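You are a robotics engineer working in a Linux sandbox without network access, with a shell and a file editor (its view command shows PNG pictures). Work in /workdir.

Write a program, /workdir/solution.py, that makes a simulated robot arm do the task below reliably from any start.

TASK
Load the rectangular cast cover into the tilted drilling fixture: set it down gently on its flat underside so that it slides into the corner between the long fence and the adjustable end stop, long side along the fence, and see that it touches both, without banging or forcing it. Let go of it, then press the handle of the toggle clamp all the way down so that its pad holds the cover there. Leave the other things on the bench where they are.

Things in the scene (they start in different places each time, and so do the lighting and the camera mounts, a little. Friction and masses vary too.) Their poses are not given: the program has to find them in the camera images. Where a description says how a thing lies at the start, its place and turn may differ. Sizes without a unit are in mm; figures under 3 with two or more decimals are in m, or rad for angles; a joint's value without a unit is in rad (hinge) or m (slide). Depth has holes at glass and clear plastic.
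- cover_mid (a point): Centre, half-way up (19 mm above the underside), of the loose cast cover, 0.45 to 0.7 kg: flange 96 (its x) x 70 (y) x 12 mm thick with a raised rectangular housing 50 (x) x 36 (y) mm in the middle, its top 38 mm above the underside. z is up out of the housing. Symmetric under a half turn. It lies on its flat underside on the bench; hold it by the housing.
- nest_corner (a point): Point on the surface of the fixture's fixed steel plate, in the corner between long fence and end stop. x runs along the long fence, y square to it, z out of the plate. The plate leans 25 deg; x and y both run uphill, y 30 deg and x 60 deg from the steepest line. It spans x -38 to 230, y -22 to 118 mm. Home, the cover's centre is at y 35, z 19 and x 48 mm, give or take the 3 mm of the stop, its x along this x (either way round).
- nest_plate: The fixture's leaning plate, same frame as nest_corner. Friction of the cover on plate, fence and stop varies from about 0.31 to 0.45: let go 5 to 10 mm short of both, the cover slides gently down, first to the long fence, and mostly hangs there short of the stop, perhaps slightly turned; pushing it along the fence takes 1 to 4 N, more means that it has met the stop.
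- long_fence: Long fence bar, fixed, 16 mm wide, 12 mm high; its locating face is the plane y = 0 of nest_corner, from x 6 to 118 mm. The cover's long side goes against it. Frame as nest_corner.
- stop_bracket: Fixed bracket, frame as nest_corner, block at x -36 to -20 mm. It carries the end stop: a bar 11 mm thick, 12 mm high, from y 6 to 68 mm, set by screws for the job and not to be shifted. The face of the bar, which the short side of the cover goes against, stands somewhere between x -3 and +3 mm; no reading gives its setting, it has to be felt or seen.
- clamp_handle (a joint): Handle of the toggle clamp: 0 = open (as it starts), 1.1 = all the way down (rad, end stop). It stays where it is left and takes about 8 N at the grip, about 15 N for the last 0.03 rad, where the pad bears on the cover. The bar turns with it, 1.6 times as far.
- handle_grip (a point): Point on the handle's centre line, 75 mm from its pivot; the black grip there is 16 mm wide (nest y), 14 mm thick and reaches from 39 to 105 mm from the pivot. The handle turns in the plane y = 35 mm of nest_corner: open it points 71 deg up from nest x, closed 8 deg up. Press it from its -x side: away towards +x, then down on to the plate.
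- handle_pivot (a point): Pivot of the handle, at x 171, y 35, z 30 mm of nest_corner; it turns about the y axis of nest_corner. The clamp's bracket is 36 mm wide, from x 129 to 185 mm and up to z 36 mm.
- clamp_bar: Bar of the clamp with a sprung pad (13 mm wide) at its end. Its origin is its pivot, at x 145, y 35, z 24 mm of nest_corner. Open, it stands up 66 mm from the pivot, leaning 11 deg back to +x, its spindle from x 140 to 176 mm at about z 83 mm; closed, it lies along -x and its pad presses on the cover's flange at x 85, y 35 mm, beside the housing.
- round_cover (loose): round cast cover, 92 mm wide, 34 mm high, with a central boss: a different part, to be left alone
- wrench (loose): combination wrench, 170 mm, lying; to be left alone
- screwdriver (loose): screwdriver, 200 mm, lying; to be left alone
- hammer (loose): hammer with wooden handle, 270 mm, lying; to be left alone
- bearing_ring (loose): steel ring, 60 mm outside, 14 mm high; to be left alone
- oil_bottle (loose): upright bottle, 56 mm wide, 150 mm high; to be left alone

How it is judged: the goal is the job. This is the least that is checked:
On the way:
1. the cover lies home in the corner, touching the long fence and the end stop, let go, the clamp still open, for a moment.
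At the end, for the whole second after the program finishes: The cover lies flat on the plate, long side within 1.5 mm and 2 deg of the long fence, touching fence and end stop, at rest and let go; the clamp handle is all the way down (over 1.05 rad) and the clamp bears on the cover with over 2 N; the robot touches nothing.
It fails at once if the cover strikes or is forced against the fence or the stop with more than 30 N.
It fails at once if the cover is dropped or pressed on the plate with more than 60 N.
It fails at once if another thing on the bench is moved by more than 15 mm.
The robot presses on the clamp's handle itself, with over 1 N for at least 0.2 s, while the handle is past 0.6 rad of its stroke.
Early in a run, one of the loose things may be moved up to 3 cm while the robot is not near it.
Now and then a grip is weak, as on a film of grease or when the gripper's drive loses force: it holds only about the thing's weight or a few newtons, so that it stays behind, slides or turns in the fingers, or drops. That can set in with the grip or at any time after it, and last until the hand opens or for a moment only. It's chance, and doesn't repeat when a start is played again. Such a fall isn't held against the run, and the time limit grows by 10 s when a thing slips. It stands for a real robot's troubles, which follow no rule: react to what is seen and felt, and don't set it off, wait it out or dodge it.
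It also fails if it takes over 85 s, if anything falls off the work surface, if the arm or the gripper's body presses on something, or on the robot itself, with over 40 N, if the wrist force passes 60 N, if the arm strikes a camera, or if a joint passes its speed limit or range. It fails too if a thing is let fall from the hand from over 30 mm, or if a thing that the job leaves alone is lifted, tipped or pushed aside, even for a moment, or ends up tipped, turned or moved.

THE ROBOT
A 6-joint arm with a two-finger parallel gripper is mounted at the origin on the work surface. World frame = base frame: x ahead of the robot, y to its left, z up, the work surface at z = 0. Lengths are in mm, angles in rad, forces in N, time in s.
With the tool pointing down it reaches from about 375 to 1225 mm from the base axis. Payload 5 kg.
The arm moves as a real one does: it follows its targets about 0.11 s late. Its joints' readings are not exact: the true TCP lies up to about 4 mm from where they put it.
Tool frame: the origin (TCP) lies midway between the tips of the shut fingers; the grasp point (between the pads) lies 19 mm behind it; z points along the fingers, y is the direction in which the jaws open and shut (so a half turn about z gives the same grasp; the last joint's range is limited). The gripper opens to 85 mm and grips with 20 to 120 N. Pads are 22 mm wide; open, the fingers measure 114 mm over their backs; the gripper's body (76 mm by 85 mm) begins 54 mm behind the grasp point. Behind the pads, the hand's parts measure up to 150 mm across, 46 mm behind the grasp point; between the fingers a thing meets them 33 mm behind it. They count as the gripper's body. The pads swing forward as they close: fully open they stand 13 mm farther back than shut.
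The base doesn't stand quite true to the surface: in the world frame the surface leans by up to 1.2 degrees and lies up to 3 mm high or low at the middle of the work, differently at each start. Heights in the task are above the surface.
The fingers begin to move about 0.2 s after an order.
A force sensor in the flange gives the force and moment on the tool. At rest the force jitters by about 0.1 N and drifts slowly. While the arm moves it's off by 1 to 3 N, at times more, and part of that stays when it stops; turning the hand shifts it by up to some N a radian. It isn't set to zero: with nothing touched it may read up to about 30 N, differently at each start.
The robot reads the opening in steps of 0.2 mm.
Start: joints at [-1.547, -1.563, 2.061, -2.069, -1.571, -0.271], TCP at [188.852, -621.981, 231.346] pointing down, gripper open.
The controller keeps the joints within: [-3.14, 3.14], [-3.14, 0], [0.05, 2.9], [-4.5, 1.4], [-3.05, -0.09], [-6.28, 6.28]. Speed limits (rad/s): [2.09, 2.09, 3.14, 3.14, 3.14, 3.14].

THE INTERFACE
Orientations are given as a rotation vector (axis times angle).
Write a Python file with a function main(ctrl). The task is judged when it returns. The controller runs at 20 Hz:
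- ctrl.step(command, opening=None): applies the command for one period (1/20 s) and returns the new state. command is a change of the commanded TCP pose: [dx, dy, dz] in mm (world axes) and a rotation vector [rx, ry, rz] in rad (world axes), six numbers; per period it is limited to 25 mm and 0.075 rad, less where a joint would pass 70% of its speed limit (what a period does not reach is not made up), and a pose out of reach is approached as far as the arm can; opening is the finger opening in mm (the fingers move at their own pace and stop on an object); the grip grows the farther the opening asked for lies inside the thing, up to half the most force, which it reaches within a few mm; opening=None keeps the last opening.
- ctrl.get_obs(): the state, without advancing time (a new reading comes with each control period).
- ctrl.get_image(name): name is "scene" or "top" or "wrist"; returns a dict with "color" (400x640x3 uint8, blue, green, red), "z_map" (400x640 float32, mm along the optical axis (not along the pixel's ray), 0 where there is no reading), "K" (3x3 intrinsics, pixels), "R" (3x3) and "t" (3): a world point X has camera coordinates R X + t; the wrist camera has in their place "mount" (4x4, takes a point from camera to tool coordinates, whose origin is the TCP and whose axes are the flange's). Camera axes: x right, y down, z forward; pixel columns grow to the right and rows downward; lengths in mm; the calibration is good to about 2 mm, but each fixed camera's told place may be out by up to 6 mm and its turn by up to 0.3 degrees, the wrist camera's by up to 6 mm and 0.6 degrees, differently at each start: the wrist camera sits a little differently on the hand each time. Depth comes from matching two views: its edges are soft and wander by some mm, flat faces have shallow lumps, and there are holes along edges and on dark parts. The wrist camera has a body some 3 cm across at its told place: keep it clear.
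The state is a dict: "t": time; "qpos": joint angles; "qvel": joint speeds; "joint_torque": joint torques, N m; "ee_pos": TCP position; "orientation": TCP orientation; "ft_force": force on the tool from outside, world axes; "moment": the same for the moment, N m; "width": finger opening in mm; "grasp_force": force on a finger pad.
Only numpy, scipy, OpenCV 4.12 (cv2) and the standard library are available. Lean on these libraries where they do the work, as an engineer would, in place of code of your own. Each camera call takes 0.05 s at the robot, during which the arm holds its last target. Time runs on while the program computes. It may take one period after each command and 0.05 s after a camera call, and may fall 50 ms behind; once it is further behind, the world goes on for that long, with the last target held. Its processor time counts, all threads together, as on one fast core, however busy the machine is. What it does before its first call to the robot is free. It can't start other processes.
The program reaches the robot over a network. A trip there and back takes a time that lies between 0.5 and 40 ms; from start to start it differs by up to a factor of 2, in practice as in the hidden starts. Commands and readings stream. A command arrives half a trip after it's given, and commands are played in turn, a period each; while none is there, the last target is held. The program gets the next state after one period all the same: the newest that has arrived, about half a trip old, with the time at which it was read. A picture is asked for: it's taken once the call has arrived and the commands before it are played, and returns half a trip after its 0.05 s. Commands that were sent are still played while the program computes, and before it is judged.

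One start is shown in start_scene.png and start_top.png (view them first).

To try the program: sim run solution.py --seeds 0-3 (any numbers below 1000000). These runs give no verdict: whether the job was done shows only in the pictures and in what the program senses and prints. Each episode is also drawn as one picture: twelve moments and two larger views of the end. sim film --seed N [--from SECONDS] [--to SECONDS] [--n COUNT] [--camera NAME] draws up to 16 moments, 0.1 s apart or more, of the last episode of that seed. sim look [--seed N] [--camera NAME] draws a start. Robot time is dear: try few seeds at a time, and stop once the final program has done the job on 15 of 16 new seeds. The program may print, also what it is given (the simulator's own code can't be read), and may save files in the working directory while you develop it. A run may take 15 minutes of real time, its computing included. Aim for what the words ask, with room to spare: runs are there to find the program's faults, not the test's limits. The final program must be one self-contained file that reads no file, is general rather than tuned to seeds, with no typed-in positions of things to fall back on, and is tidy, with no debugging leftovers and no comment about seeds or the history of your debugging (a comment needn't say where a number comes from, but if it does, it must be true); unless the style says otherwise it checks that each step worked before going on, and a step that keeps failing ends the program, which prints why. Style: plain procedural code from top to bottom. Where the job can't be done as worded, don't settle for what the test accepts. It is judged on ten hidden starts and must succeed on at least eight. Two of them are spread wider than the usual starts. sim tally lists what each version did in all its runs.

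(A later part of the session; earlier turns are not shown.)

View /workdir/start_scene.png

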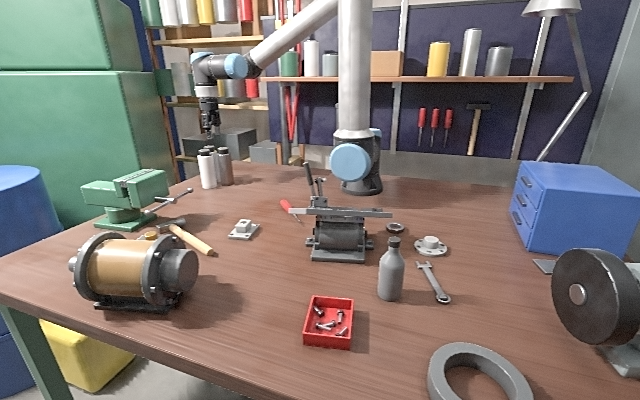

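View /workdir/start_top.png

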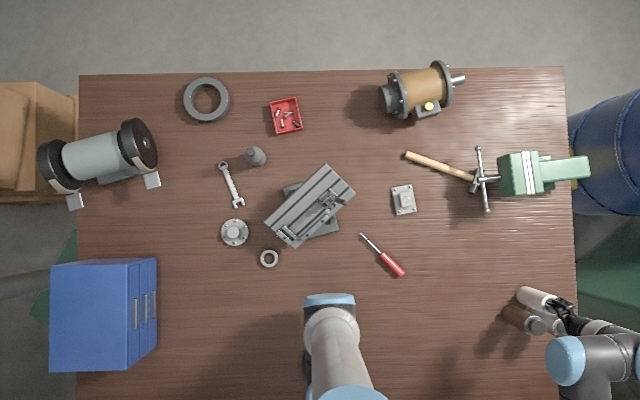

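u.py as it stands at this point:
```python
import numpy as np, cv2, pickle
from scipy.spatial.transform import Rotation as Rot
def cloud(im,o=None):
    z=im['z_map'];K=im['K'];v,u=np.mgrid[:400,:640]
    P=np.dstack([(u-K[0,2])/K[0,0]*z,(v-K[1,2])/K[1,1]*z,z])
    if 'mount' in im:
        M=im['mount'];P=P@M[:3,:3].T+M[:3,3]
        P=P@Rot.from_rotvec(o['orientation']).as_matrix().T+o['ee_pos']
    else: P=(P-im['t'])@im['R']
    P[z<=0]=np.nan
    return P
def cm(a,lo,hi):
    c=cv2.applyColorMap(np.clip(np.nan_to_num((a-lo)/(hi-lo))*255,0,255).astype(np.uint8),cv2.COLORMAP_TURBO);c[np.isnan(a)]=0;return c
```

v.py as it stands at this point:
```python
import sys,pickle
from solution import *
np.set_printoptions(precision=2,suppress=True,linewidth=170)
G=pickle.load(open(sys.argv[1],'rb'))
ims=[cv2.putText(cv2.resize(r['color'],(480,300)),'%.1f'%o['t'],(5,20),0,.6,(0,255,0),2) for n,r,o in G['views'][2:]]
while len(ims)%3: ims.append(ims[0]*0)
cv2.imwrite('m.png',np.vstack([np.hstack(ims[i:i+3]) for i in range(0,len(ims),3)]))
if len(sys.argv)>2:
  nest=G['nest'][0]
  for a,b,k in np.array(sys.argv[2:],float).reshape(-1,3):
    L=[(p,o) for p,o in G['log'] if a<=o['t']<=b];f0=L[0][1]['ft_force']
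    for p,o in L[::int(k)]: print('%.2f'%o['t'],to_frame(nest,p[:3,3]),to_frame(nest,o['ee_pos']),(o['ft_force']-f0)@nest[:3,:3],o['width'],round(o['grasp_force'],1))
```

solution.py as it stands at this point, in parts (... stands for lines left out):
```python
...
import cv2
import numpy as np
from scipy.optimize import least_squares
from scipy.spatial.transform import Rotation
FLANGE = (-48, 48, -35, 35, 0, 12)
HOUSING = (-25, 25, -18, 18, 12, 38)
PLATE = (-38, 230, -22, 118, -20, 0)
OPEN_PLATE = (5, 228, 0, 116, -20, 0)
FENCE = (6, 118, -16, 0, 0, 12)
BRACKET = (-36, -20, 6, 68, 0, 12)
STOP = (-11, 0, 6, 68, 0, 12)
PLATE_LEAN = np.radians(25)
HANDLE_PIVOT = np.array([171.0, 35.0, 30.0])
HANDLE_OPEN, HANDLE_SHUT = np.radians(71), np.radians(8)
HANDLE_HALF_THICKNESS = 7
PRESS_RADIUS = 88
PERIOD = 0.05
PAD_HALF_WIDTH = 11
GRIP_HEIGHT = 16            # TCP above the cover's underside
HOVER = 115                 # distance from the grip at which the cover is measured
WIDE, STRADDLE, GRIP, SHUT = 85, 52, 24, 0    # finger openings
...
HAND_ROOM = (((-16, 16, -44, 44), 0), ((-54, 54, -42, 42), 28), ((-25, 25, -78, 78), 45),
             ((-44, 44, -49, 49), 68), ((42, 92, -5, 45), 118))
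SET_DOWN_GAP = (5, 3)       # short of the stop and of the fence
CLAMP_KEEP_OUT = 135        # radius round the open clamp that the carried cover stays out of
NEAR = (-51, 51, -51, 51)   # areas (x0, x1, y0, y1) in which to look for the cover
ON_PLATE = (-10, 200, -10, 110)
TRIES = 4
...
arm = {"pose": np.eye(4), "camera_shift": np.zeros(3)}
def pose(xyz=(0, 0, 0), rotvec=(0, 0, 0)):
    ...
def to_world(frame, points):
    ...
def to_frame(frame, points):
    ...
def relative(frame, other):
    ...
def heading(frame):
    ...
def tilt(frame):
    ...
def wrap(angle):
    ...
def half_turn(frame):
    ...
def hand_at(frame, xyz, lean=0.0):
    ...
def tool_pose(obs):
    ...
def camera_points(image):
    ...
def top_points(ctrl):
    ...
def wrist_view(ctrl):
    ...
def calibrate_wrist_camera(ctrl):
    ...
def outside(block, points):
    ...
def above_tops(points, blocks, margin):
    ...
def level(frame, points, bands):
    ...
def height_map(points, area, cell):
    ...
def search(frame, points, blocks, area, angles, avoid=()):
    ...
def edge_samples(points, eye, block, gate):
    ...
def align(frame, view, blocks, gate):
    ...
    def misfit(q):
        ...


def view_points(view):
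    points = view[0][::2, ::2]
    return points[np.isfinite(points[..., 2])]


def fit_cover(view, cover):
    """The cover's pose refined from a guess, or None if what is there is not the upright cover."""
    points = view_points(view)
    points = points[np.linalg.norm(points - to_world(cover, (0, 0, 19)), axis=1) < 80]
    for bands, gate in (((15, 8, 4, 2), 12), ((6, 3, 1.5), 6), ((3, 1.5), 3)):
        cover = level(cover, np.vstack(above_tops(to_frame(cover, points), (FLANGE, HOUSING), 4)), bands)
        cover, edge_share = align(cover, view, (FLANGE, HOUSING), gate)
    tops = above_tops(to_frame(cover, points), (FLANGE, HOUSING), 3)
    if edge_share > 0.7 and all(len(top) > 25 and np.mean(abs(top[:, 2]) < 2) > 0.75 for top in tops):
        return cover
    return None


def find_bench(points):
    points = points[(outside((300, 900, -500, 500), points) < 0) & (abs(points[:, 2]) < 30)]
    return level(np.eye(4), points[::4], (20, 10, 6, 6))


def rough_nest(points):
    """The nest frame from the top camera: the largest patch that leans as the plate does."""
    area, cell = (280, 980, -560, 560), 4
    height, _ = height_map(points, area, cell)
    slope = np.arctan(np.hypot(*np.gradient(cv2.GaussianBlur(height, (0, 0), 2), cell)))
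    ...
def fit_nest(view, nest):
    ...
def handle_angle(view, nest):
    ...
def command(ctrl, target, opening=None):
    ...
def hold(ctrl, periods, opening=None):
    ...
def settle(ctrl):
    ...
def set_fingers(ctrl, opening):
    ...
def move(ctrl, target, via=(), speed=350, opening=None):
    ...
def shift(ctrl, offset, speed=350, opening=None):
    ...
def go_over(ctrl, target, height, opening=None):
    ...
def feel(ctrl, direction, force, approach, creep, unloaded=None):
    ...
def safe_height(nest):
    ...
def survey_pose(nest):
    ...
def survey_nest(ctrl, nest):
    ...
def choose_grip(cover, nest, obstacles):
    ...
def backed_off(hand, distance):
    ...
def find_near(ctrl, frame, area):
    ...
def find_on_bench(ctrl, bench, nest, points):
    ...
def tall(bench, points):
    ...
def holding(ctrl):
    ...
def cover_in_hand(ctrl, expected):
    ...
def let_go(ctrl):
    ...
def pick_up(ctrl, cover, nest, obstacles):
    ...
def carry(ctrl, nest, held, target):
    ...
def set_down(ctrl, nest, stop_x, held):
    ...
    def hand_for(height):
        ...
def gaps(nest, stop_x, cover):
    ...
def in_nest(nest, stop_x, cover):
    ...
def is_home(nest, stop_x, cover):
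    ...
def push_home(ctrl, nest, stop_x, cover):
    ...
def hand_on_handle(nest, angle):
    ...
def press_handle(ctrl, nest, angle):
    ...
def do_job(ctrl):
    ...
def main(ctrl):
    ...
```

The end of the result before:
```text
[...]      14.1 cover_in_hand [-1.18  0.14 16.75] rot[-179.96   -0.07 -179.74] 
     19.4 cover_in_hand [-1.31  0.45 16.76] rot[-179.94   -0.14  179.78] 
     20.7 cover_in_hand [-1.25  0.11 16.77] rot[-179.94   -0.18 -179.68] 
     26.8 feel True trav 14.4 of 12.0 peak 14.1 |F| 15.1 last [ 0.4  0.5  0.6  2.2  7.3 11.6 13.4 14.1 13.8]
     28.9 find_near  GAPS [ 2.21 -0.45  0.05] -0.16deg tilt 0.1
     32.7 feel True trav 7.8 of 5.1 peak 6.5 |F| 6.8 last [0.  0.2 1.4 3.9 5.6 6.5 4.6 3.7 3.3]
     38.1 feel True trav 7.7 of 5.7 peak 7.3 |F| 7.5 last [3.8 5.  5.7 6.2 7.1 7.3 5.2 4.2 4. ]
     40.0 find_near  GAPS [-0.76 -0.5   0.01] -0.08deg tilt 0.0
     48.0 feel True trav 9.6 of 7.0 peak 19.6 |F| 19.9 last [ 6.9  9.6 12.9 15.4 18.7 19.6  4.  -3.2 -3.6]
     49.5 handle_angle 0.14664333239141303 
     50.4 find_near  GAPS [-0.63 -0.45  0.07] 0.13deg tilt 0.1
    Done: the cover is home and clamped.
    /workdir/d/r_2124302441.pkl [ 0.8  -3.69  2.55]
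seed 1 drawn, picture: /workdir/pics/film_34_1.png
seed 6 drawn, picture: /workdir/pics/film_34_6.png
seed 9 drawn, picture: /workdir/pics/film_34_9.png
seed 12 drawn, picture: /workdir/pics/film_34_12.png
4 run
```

```bash
cd /workdir; cat > t4.py <<'E'
import pickle,glob,numpy as np,cv2
from solution import *
from u import cm
np.set_printoptions(precision=2,suppress=True)
class C:
    def __init__(s,im,o): s.im,s.o=im,o
    def get_image(s,n): return s.im
    def get_obs(s): return s.o
rows=[]
for f in ('d/r_2146044957.pkl','d/r_2125171952.pkl'):
    G=pickle.load(open(f,'rb'));arm['camera_shift']=G['shift']
    cov=[e for e in G['ev'] if e[0]=='find_near'][0][4]
    n,im,o=G['views'][4];v=wrist_view(C(im,o));cover=cov@pose((0,0,20))
    if relative(cover,tool_pose(o))[0,0]>0: cover=half_turn(cover)
    c0=cover
    rows.append(np.hstack([im['color'],cm(to_frame(cover,v[0])[...,2],-25,45)]))
    points=view_points(v);points = points[np.linalg.norm(points - to_world(cover, (0, 0, 19)), axis=1) < 80]
    for bands, gate in (((15, 8, 4, 2), 12), ((6, 3, 1.5), 6), ((3, 1.5), 3)):
        cover = level(cover, np.vstack(above_tops(to_frame(cover, points), (FLANGE, HOUSING), 4)), bands)
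        cover, e = align(cover, v, (FLANGE, HOUSING), gate);r=relative(c0,cover);print(r[:3,3],Rotation.from_matrix(r[:3,:3]).as_rotvec(degrees=True),e)
    print([(len(t),np.mean(abs(t[:,2])<2)) for t in above_tops(to_frame(cover, points), (FLANGE, HOUSING), 3)],fit_cover(v,c0) is not None)
cv2.imwrite('m.png',np.vstack(rows))
E
python3 t4.py
```

View /workdir/m.png

```text
[ 0.84  0.61 -1.3 ] [ 0.14  0.09 -0.12] 0.9111111111111111
[ 0.83  0.6  -1.3 ] [ 0.15  0.11 -0.14] 0.9111111111111111
[ 0.93  0.65 -1.3 ] [ 0.15  0.11 -0.04] 0.9715639810426541
[(1774, np.float64(0.6347237880496054)), (594, np.float64(1.0))] False
[ 0.01  0.89 -1.9 ] [ 0.12  0.36 -0.  ] 0.7727272727272727
[ 0.    0.89 -1.9 ] [ 0.14  0.36 -0.06] 0.7660455486542443
[ 0.08  0.88 -1.9 ] [ 0.13  0.36 -0.02] 0.8183807439824945
[(1884, np.float64(0.6671974522292994)), (674, np.float64(1.0))] False
```

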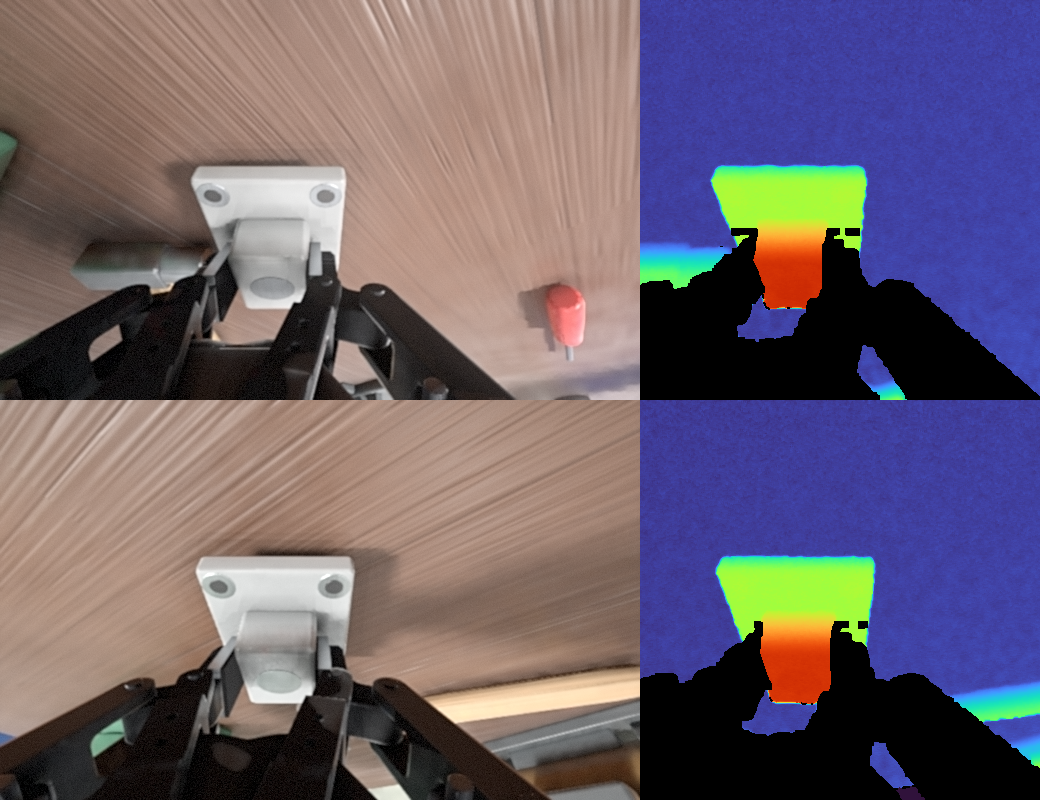

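```bash
cd /workdir; python3 - <<'E'
s=open('solution.py').read()
a=s.index("def fit_cover(");b=s.index("def find_bench(")
s=s[:a]+'''def fit_cover(view, cover):
    """The cover's pose refined from a guess, or None if what is there is not the upright cover."""
    points = view_points(view)
    points = points[np.linalg.norm(points - to_world(cover, (0, 0, 19)), axis=1) < 80]

    def tops(margin):
        local = to_frame(cover, points)
        return above_tops(local[local[:, 2] > -5], (FLANGE, HOUSING), margin)    # not what is seen below it

    for bands, gate in (((15, 8, 4, 2), 12), ((6, 3, 1.5), 6), ((3, 1.5), 3)):
        cover = level(cover, np.vstack(tops(4)), bands)
        cover, edge_share = align(cover, view, (FLANGE, HOUSING), gate)
    if edge_share > 0.65 and all(len(top) > 25 and np.mean(abs(top[:, 2]) < 2) > 0.75 for top in tops(3)):
        return cover
    return None


'''+s[b:]
open('solution.py','w').write(s)
E
cat solution.py dbg_tail.py > dbg.py; sim run dbg.py --seeds 1,12 | cut -c1-150
cat > drop_tail.py <<'E'

_cmd=command
_D={'t':None,'done':False}
def command(ctrl,target,opening=None):
    o=ctrl.get_obs()
    if _D['t'] is None and o['grasp_force']>40 and o['width']>30: _D['t']=o['t']
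    if _D['t'] is not None and not _D['done'] and o['t']>_D['t']+DELAY:
        if o['t']<_D['t']+DELAY+0.25: opening=39
        else: opening=GRIP;_D['done']=True;print('DROPPED at',o['t'],o['ee_pos'])
    return _cmd(ctrl,target,opening)
E
for d in 3.4; do (cat dbg.py; echo "DELAY=$d"; cat drop_tail.py) > drop.py; sim run drop.py --seeds 2,5 | cut -c1-150; done
```

```text
seed 1: ran (65.94 s, 0.21 s of it while the program computed)
  peaks (forces smoothed over 0.04 s; joint_speed as a share of its limit): {'wrist_N': 27.42, 'joint_speed': 0.68}
  printed:
      5.1 survey_nest [567.71   2.65  81.67] rot[ 21.03 -11.88 -46.94] | 2.6852938955017436 
      5.2 choose_grip 30 | -121 | True 
      9.7 find_near [ 475.49 -515.95    3.5 ] rot[ 0.26  0.9  54.76] 
      9.7 choose_grip 30 | -125 | False 
     16.7 feel False trav 114.5 of 115.0 peak 1.3 |F| 1.5 last [0.2 0.3 0.9 0.7 0.2 0.2 0.4 0.7 0.9]
     18.9 cover_in_hand [ 9.26  0.73 17.77] rot[-179.74  -29.83 -179.9 ] 
     25.5 cover_in_hand [ 9.24 -0.26 17.73] rot[-179.73  -29.89  179.9 ] 
     26.8 cover_in_hand [ 9.27  0.85 17.73] rot[-179.55  -29.88  179.71] 
     33.0 feel True trav 14.4 of 12.0 peak 6.7 |F| 7.1 last [0.9 0.8 1.3 2.7 4.2 5.7 6.5 6.7 6.7]
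     35.7 find_near  GAPS [ 3.35 -0.29 -0.02] 0.15deg tilt 0.1
     40.3 feel True trav 7.5 of 5.2 peak 5.9 |F| 6.1 last [-0.  -0.1  1.8  3.3  5.2  5.9  4.5  3.5  3. ]
     48.0 feel True trav 9.8 of 6.8 peak 8.0 |F| 8.0 last [5.  5.8 6.3 7.  7.7 8.  6.3 5.1 4.9]
     51.3 find_near  GAPS [-0.74 -0.36 -0.02] 0.10deg tilt 0.0
     60.8 feel True trav 10.7 of 7.0 peak 20.4 |F| 20.9 last [ 8.7 11.6 14.3 16.9 19.6 20.4  8.1  0.9  0.6]
     63.2 handle_angle 0.13338236455488112 
     64.6 find_near  GAPS [-0.53 -0.3  -0.02] -0.30deg tilt 0.0
    Done: the cover is home and clamped.
    /workdir/d/r_2266563144.pkl [3.08 2.68 2.18]
seed 12: ran (62.9 s, 0.17 s of it while the program computed)
  peaks (forces smoothed over 0.04 s; joint_speed as a share of its limit): {'wrist_N': 29.45, 'joint_speed': 0.69}
  printed:
      5.7 survey_nest [428.49 150.57  81.77] rot[ 22.42 -13.06 -74.06] | -1.74379049415227 
      5.8 choose_grip 30 | 144 | True 
      9.8 find_near [ 540.61 -440.68    7.99] rot[ -0.5   -1.   -33.98] 
      9.8 choose_grip 30 | 146 | True 
     11.8 feel False trav 34.3 of 35.0 peak 0.8 |F| 1.1 last [0.1 0.3 0.2 0.3 0.7 0.3 0.4 0.7 0.8]
     14.0 cover_in_hand [ 9.69  0.78 18.  ] rot[-179.71  -30.15  179.72] 
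     20.5 cover_in_hand [ 9.64  0.11 17.95] rot[-179.8   -30.16  179.84] 
     21.8 cover_in_hand [ 9.66  0.36 17.93] rot[ 179.94  -30.12 -179.88] 
     28.2 feel True trav 14.7 of 12.0 peak 6.6 |F| 6.8 last [-0.   0.2  1.6  2.9  4.   5.3  6.2  6.6  6.4]
     31.4 find_near  GAPS [ 5.52 -0.49 -0.08] 0.13deg tilt 0.0
     36.1 feel True trav 7.4 of 5.0 peak 5.7 |F| 6.2 last [0.7 1.6 3.3 4.5 5.2 5.7 4.7 2.9 2.4]
     44.6 feel True trav 13.5 of 9.0 peak 7.3 |F| 7.5 last [2.6 2.5 4.6 5.7 7.3 7.3 2.4 0.2 0. ]
     47.9 find_near  GAPS [-1.4  -0.67 -0.05] 0.30deg tilt 0.1
     57.8 feel True trav 12.3 of 7.0 peak 22.3 |F| 23.4 last [ 7.6  8.9 12.7 16.4 20.1 22.3 10.   0.8 -0.9]
     60.2 handle_angle 0.1313399298440244 
     61.6 find_near  GAPS [-1.1  -0.59 -0.03] 0.21deg tilt 0.0
    Done: the cover is home and clamped.
    /workdir/d/r_2257801796.pkl [-1.51 -1.06  4.61]
seed 1 drawn, picture: /workdir/pics/film_36_1.png
seed 12 drawn, picture: /workdir/pics/film_36_12.png
2 run
seed 2: ran (71.02 s, 0.27 s of it while the program computed)
  peaks (forces smoothed over 0.04 s; joint_speed as a share of its limit): {'wrist_N': 27.55, 'joint_speed': 0.62}
  printed:
      5.6 survey_nest [609.73  48.45  82.31] rot[ 22.74 -11.53 -76.88] | -2.7451982982416476 
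      5.7 choose_grip 0 | 24 | True 
      9.5 find_near [ 434.83 -337.34   -4.33] rot[  -0.17    0.41 -161.62] 
      9.5 choose_grip 0 | 18 | True 
     12.1 feel False trav 34.3 of 35.0 peak 1.0 |F| 1.2 last [ 0.4  0.6  0.6  0.2  0.6  0.6  0.3  0.1 -0.3]
     14.4 cover_in_hand [-0.05  0.04 16.76] rot[-179.94   -0.02 -179.33] 
    DROPPED at 16.3667 [ 448.49 -298.35  208.69]
     18.1 cover_in_hand None 
     20.4 find_near None 
    The cover is lost: searching the bench.
     25.1 choose_grip 0 | 24 | True 
     28.5 find_near [ 448.56 -235.08   -2.87] rot[  -0.13    0.45 -148.62] 
     28.5 choose_grip 0 | 31 | True 
     30.5 feel False trav 34.3 of 35.0 peak 0.6 |F| 1.4 last [-0.5 -0.6 -0.3 -0.1  0.1 -0.2  0.1  0.  -0.4]
     32.8 cover_in_hand [-0.16  0.23 16.85] rot[-179.85   -0.16 -179.37] 
     37.9 cover_in_hand [-0.04  0.16 16.84] rot[-179.87   -0.24 -179.15] 
     39.2 cover_in_hand [-0.01 -0.07 16.83] rot[-179.87   -0.11 -179.22] 
     45.1 feel True trav 14.2 of 12.0 peak 10.7 |F| 11.4 last [ 0.6  0.6  0.5  0.9  6.2  9.2 10.4 10.7 10.3]
     47.2 find_near  GAPS [3.23 0.13 0.  ] 0.60deg tilt 0.1
     51.4 feel True trav 9.2 of 5.6 peak 5.7 |F| 6.0 last [1.5 3.  3.9 4.5 5.3 5.7 3.8 3.1 2.6]
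     57.2 feel True trav 9.6 of 6.7 peak 8.2 |F| 8.3 last [4.4 5.3 6.  7.1 8.  8.2 6.  4.3 3.8]
     59.1 find_near  GAPS [-0.7 -0.5  0. ] -0.04deg tilt 0.1
     67.2 feel True trav 10.3 of 7.0 peak 18.4 |F| 19.1 last [ 6.4  7.8 11.2 14.2 17.  18.4  5.8 -2.9 -3.9]
     68.8 handle_angle 0.13525554832122236 
     69.7 find_near  GAPS [-0.65 -0.37  0.02] 0.33deg tilt 0.1
    Done: the cover is home and clamped.
    /workdir/d/r_2341718966.pkl [ 5.13 -2.08  0.29]
seed 5: ran (87.42 s, 0.42 s of it while the program computed)
  peaks (forces smoothed over 0.04 s; joint_speed as a share of its limit): {'wrist_N': 27.62, 'joint_speed': 0.6}
  printed:
      5.6 survey_nest [480.09  63.19  81.56] rot[ 22.47 -11.31 -70.23] | -3.1223345509564973 
      5.7 choose_grip 0 | 36 | True 
     13.7 find_near [476.03 316.78   5.5 ] rot[  -0.71    0.57 -148.79] 
     13.8 choose_grip 0 | 31 | True 
     16.3 feel False trav 34.3 of 35.0 peak 0.3 |F| 1.1 last [-0.4 -0.3 -0.3 -0.4 -0.1 -0.6 -0.4 -0.5 -0.3]
     18.6 cover_in_hand [-0.73  0.36 16.2 ] rot[-179.93    0.14 -179.37] 
    DROPPED at 20.575 [479.81 268.09 206.55]
     22.0 cover_in_hand None 
     24.3 find_near None 
    The cover is lost: searching the bench.
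     29.2 choose_grip 0 | 48 | True 
     33.7 find_near [444.96 247.03   4.48] rot[  -0.29    0.76 -135.44] 
     33.7 choose_grip 0 | 45 | True 
     35.7 feel False trav 34.3 of 35.0 peak 0.8 |F| 1.1 last [-0.3  0.7  0.   0.4  0.2  0.6  0.2  0.2  0.8]
     37.5 cover_in_hand None 
     37.9 feel True trav 0.2 of 0.0 peak 6.6 |F| 7.1 last [ 0.  -0.2  0.3  3.5  6.1  6.6  4.1  1.6  0.8]
    The grip did not hold: looking for the cover again.
     39.9 find_near [445.38 246.6    4.47] rot[  -0.32    0.71 -135.72] 
     39.9 choose_grip 0 | 44 | True 
     41.9 feel False trav 34.3 of 35.0 peak 0.8 |F| 1.3 last [-0.7 -1.  -1.3 -0.8 -0.2  0.  -0.2 -0.2  0.1]
     43.7 cover_in_hand None 
     44.1 feel True trav 0.2 of 0.0 peak 5.8 |F| 6.2 last [0.  0.  0.4 3.4 5.8 5.6 3.3 0.8 0.5]
    The grip did not hold: looking for the cover again.
     46.1 find_near [445.76 245.97   4.46] rot[  -0.33    0.67 -135.84] 
     46.1 choose_grip 0 | 44 | True 
     48.1 feel False trav 34.3 of 35.0 peak 0.6 |F| 1.5 last [-1.  -0.6 -0.6 -0.8 -0.5 -0.3 -0.5 -0.5 -0.6]
     50.4 cover_in_hand [-0.51  0.27 16.45] rot[ 179.93    0.09 -179.53] 
     55.2 cover_in_hand [-0.39  0.2  16.44] rot[ 179.92    0.04 -179.58] 
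     56.5 cover_in_hand [-0.4   0.18 16.44] rot[ 179.85    0.06 -179.53] 
     62.2 feel True trav 13.7 of 12.0 peak 16.9 |F| 18.0 last [ 0.2  0.9  1.9  3.2  5.9 14.9 16.9 16.8 16.6]
     64.3 find_near  GAPS [3.07 0.14 0.16] -0.37deg tilt 0.1
     68.2 feel True trav 8.3 of 5.6 peak 5.5 |F| 6.2 last [0.1 0.4 2.9 4.1 5.3 5.5 4.  2.1 1.7]
     73.7 feel True trav 9.0 of 6.6 peak 7.7 |F| 7.7 last [2.3 3.7 4.9 6.1 7.2 7.7 5.5 3.8 3.3]
     75.6 find_near  GAPS [-0.25  0.01  0.12] -0.45deg tilt 0.1
     83.7 feel True trav 10.1 of 7.0 peak 20.6 |F| 21.3 last [ 6.2  8.2 11.8 15.5 18.8 20.6  6.9 -1.4 -3.1]
     85.2 handle_angle 0.13403297298807354 
     86.1 find_near  GAPS [-0.32  0.07  0.14] -0.14deg tilt 0.1
    Done: the cover is home and clamped.
    /workdir/d/r_2369499134.pkl [-3.26 -2.61 -1.86]
seed 2 drawn, picture: /workdir/pics/film_38_2.png
seed 5 drawn, picture: /workdir/pics/film_38_5.png
2 run
```

```bash
cd /workdir; python3 - <<'E'
import pickle,numpy as np
from solution import *
np.set_printoptions(precision=2,suppress=True,linewidth=170)
for f in ('d/r_2266563144.pkl','d/r_2257801796.pkl'):
    G=pickle.load(open(f,'rb'));V=np.array([abs(o['qvel'])/[2.09,2.09,3.14,3.14,3.14,3.14] for p,o in G['log']]);i,j=np.unravel_index(V.argmax(),V.shape)
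    p,o=G['log'][-1];print(G['log'][i][1]['t'],j,G['log'][i][1]['ee_pos'],G['log'][i][1]['qpos'],relative(p,tool_pose(o))[:3,3],Rotation.from_matrix(relative(p,tool_pose(o))[:3,:3]).as_rotvec(degrees=True))
G=pickle.load(open('d/r_2369499134.pkl','rb'))
for p,o in [x for x in G['log'] if 5.5<x[1]['t']<14][::8]: print(round(o['t'],2),p[:3,3],o['ee_pos'],o['qpos'])
for a,b in ((36.2,37.9),(42.4,44)):
  L=[x for x in G['log'] if a<x[1]['t']<b]
  for p,o in L[::2]: print(round(o['t'],2),o['ee_pos'],o['ft_force']-L[0][1]['ft_force'],round(o['width'],1),round(o['grasp_force'],1))
E
python3 v.py d/r_2369499134.pkl
```

View /workdir/m.png

```text
34.7333 3 [600.93 -28.89 193.49] [-0.42 -1.71  2.54 -2.98 -1.42  3.6 ] [ 0.13 -0.02  0.46] [ 0.01 -0.2  -0.01]
17.3833 0 [333.67  -6.28 212.43] [-0.21 -2.3   2.69 -2.32 -1.96  3.92] [-0.73 -0.16  0.13] [-0.03  0.   -0.04]
5.51 [485.15  11.34 220.8 ] [485.05  11.38 220.8 ] [-0.44 -2.05  2.57 -2.49 -1.42  3.89]
6.07 [485.15  11.34 278.55] [485.19  11.31 255.27] [-0.44 -2.09  2.52 -2.39 -1.42  3.89]
6.47 [485.15  11.34 302.41] [485.26  11.3  302.37] [-0.44 -2.14  2.45 -2.28 -1.42  3.89]
6.87 [485.3   14.5  302.41] [485.23  13.17 302.39] [-0.45 -2.14  2.45 -2.27 -1.41  3.86]
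7.27 [485.75  23.82 302.41] [485.59  20.93 302.37] [-0.46 -2.14  2.44 -2.22 -1.36  3.72]
7.67 [486.47  38.91 302.41] [486.25  34.56 302.36] [-0.47 -2.12  2.41 -2.14 -1.3   3.48]
8.07 [487.44  59.12 302.41] [487.17  53.49 302.37] [-0.46 -2.08  2.37 -2.02 -1.25  3.16]
8.47 [488.61  83.59 302.41] [488.31  76.92 302.4 ] [-0.41 -2.01  2.3  -1.9  -1.25  2.8 ]
8.87 [489.93 111.25 302.41] [489.61 103.84 302.41] [-0.32 -1.93  2.22 -1.8  -1.3   2.42]
9.27 [491.35 140.93 302.41] [491.01 133.1  302.41] [-0.2  -1.85  2.15 -1.73 -1.38  2.04]
9.67 [492.8  171.34 302.41] [492.47 163.44 302.4 ] [-0.08 -1.8   2.1  -1.71 -1.47  1.66]
10.07 [494.23 201.18 302.41] [493.9  193.55 302.4 ] [ 0.03 -1.77  2.08 -1.74 -1.55  1.27]
10.47 [495.57 229.16 302.41] [495.25 222.14 302.39] [ 0.11 -1.76  2.08 -1.79 -1.6   0.87]
10.87 [496.76 254.08 302.41] [496.47 247.97 302.4 ] [ 0.17 -1.76  2.09 -1.85 -1.61  0.49]
11.27 [497.75 274.88 302.41] [497.5 269.9 302.4] [ 0.2  -1.75  2.09 -1.89 -1.6   0.16]
11.67 [498.51 290.65 302.41] [498.32 287.03 302.4 ] [ 0.22 -1.75  2.09 -1.91 -1.58 -0.11]
12.07 [498.99 300.72 302.41] [498.88 298.62 302.4 ] [ 0.23 -1.74  2.09 -1.92 -1.56 -0.29]
12.47 [499.17 304.66 302.41] [499.15 304.17 302.4 ] [ 0.24 -1.74  2.08 -1.92 -1.55 -0.38]
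12.87 [499.18 304.71 264.55] [499.64 304.85 287.08] [ 0.24 -1.73  2.1  -1.95 -1.55 -0.39]
13.27 [499.18 304.71 146.41] [499.37 304.76 171.73] [ 0.24 -1.62  2.24 -2.19 -1.55 -0.39]
13.67 [499.18 304.71 132.06] [499.1  304.68 132.02] [ 0.24 -1.57  2.28 -2.28 -1.55 -0.39]
36.23 [444.83 246.86  20.47] [0. 0. 0.] 36.6 0.9
36.33 [445.07 246.9   20.68] [-1.18 -1.36  6.5 ] 34.9 59.2
36.43 [445.07 246.9   20.67] [-0.29 -0.85  5.51] 34.9 59.8
36.53 [445.03 246.89  20.63] [ 1.88 -0.68 -0.15] 35.3 42.3
36.63 [445.01 246.88  20.58] [ 1.57 -0.73  0.46] 35.3 34.5
36.73 [445.01 246.88  20.59] [ 2.43 -0.26 -0.95] 35.3 34.4
36.83 [444.73 246.78  21.16] [ 1.51 -1.68 -4.61] 35.3 33.4
36.93 [444.63 246.69  24.02] [ 1.73 -2.33 -4.1 ] 35.3 30.4
37.03 [444.66 246.64  28.86] [ 1.43 -2.21 -3.49] 35.3 25.7
37.13 [444.7  246.6   34.18] [ 1.37 -1.84 -4.85] 34.9 32.0
37.23 [444.7  246.57  38.27] [ 0.92 -1.95 -3.1 ] 34.4 34.3
37.33 [444.7  246.56  40.04] [ 1.22 -1.64 -4.04] 33.7 34.4
37.43 [444.69 246.54  40.36] [ 1.48 -1.76 -3.94] 33.5 34.4
37.58 [444.66 246.54  40.39] [ 1.81 -1.85 -4.08] 33.5 34.4
37.68 [444.68 246.54  40.33] [ 0.08 -2.02 -0.4 ] 33.5 35.0
37.78 [444.79 246.61  40.15] [-0.88 -0.91  2.63] 33.5 37.0
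37.88 [444.78 246.62  40.21] [ 1.6  -0.54 -2.33] 33.5 36.4
42.43 [445.27 246.42  20.45] [0. 0. 0.] 36.6 0.6
42.53 [445.52 246.46  20.67] [-1.81 -1.31  6.66] 34.9 59.2
42.63 [445.51 246.46  20.66] [-0.81 -0.86  5.73] 34.9 59.6
42.73 [445.44 246.44  20.58] [ 1.99 -0.34 -0.84] 35.3 33.0
42.83 [445.43 246.43  20.55] [ 0.96 -0.44  1.03] 35.5 29.5
42.93 [445.43 246.43  20.56] [ 1.84 -0.25 -0.95] 35.5 29.4
43.03 [445.18 246.34  21.15] [ 1.81 -1.08 -3.42] 35.5 28.5
43.13 [445.1  246.25  24.02] [ 0.85 -1.22 -3.7 ] 35.5 26.0
43.23 [445.14 246.21  28.87] [ 1.86 -1.41 -2.56] 35.5 21.9
43.33 [445.18 246.17  34.19] [ 1.64 -0.89 -3.36] 35.1 27.6
43.43 [445.19 246.14  38.28] [ 1.12 -0.73 -3.44] 34.6 29.4
43.53 [445.19 246.13  40.04] [ 0.99 -0.92 -3.05] 34.2 29.5
43.63 [445.19 246.11  40.37] [ 1.53 -0.6  -3.49] 34.0 29.5
43.79 [445.16 246.11  40.4 ] [ 1.7  -0.6  -3.48] 34.0 29.5
43.89 [445.18 246.11  40.34] [-0.03 -1.09 -0.09] 34.0 30.1
43.99 [445.28 246.17  40.15] [-0.27 -0.09  2.07] 34.0 31.9
```

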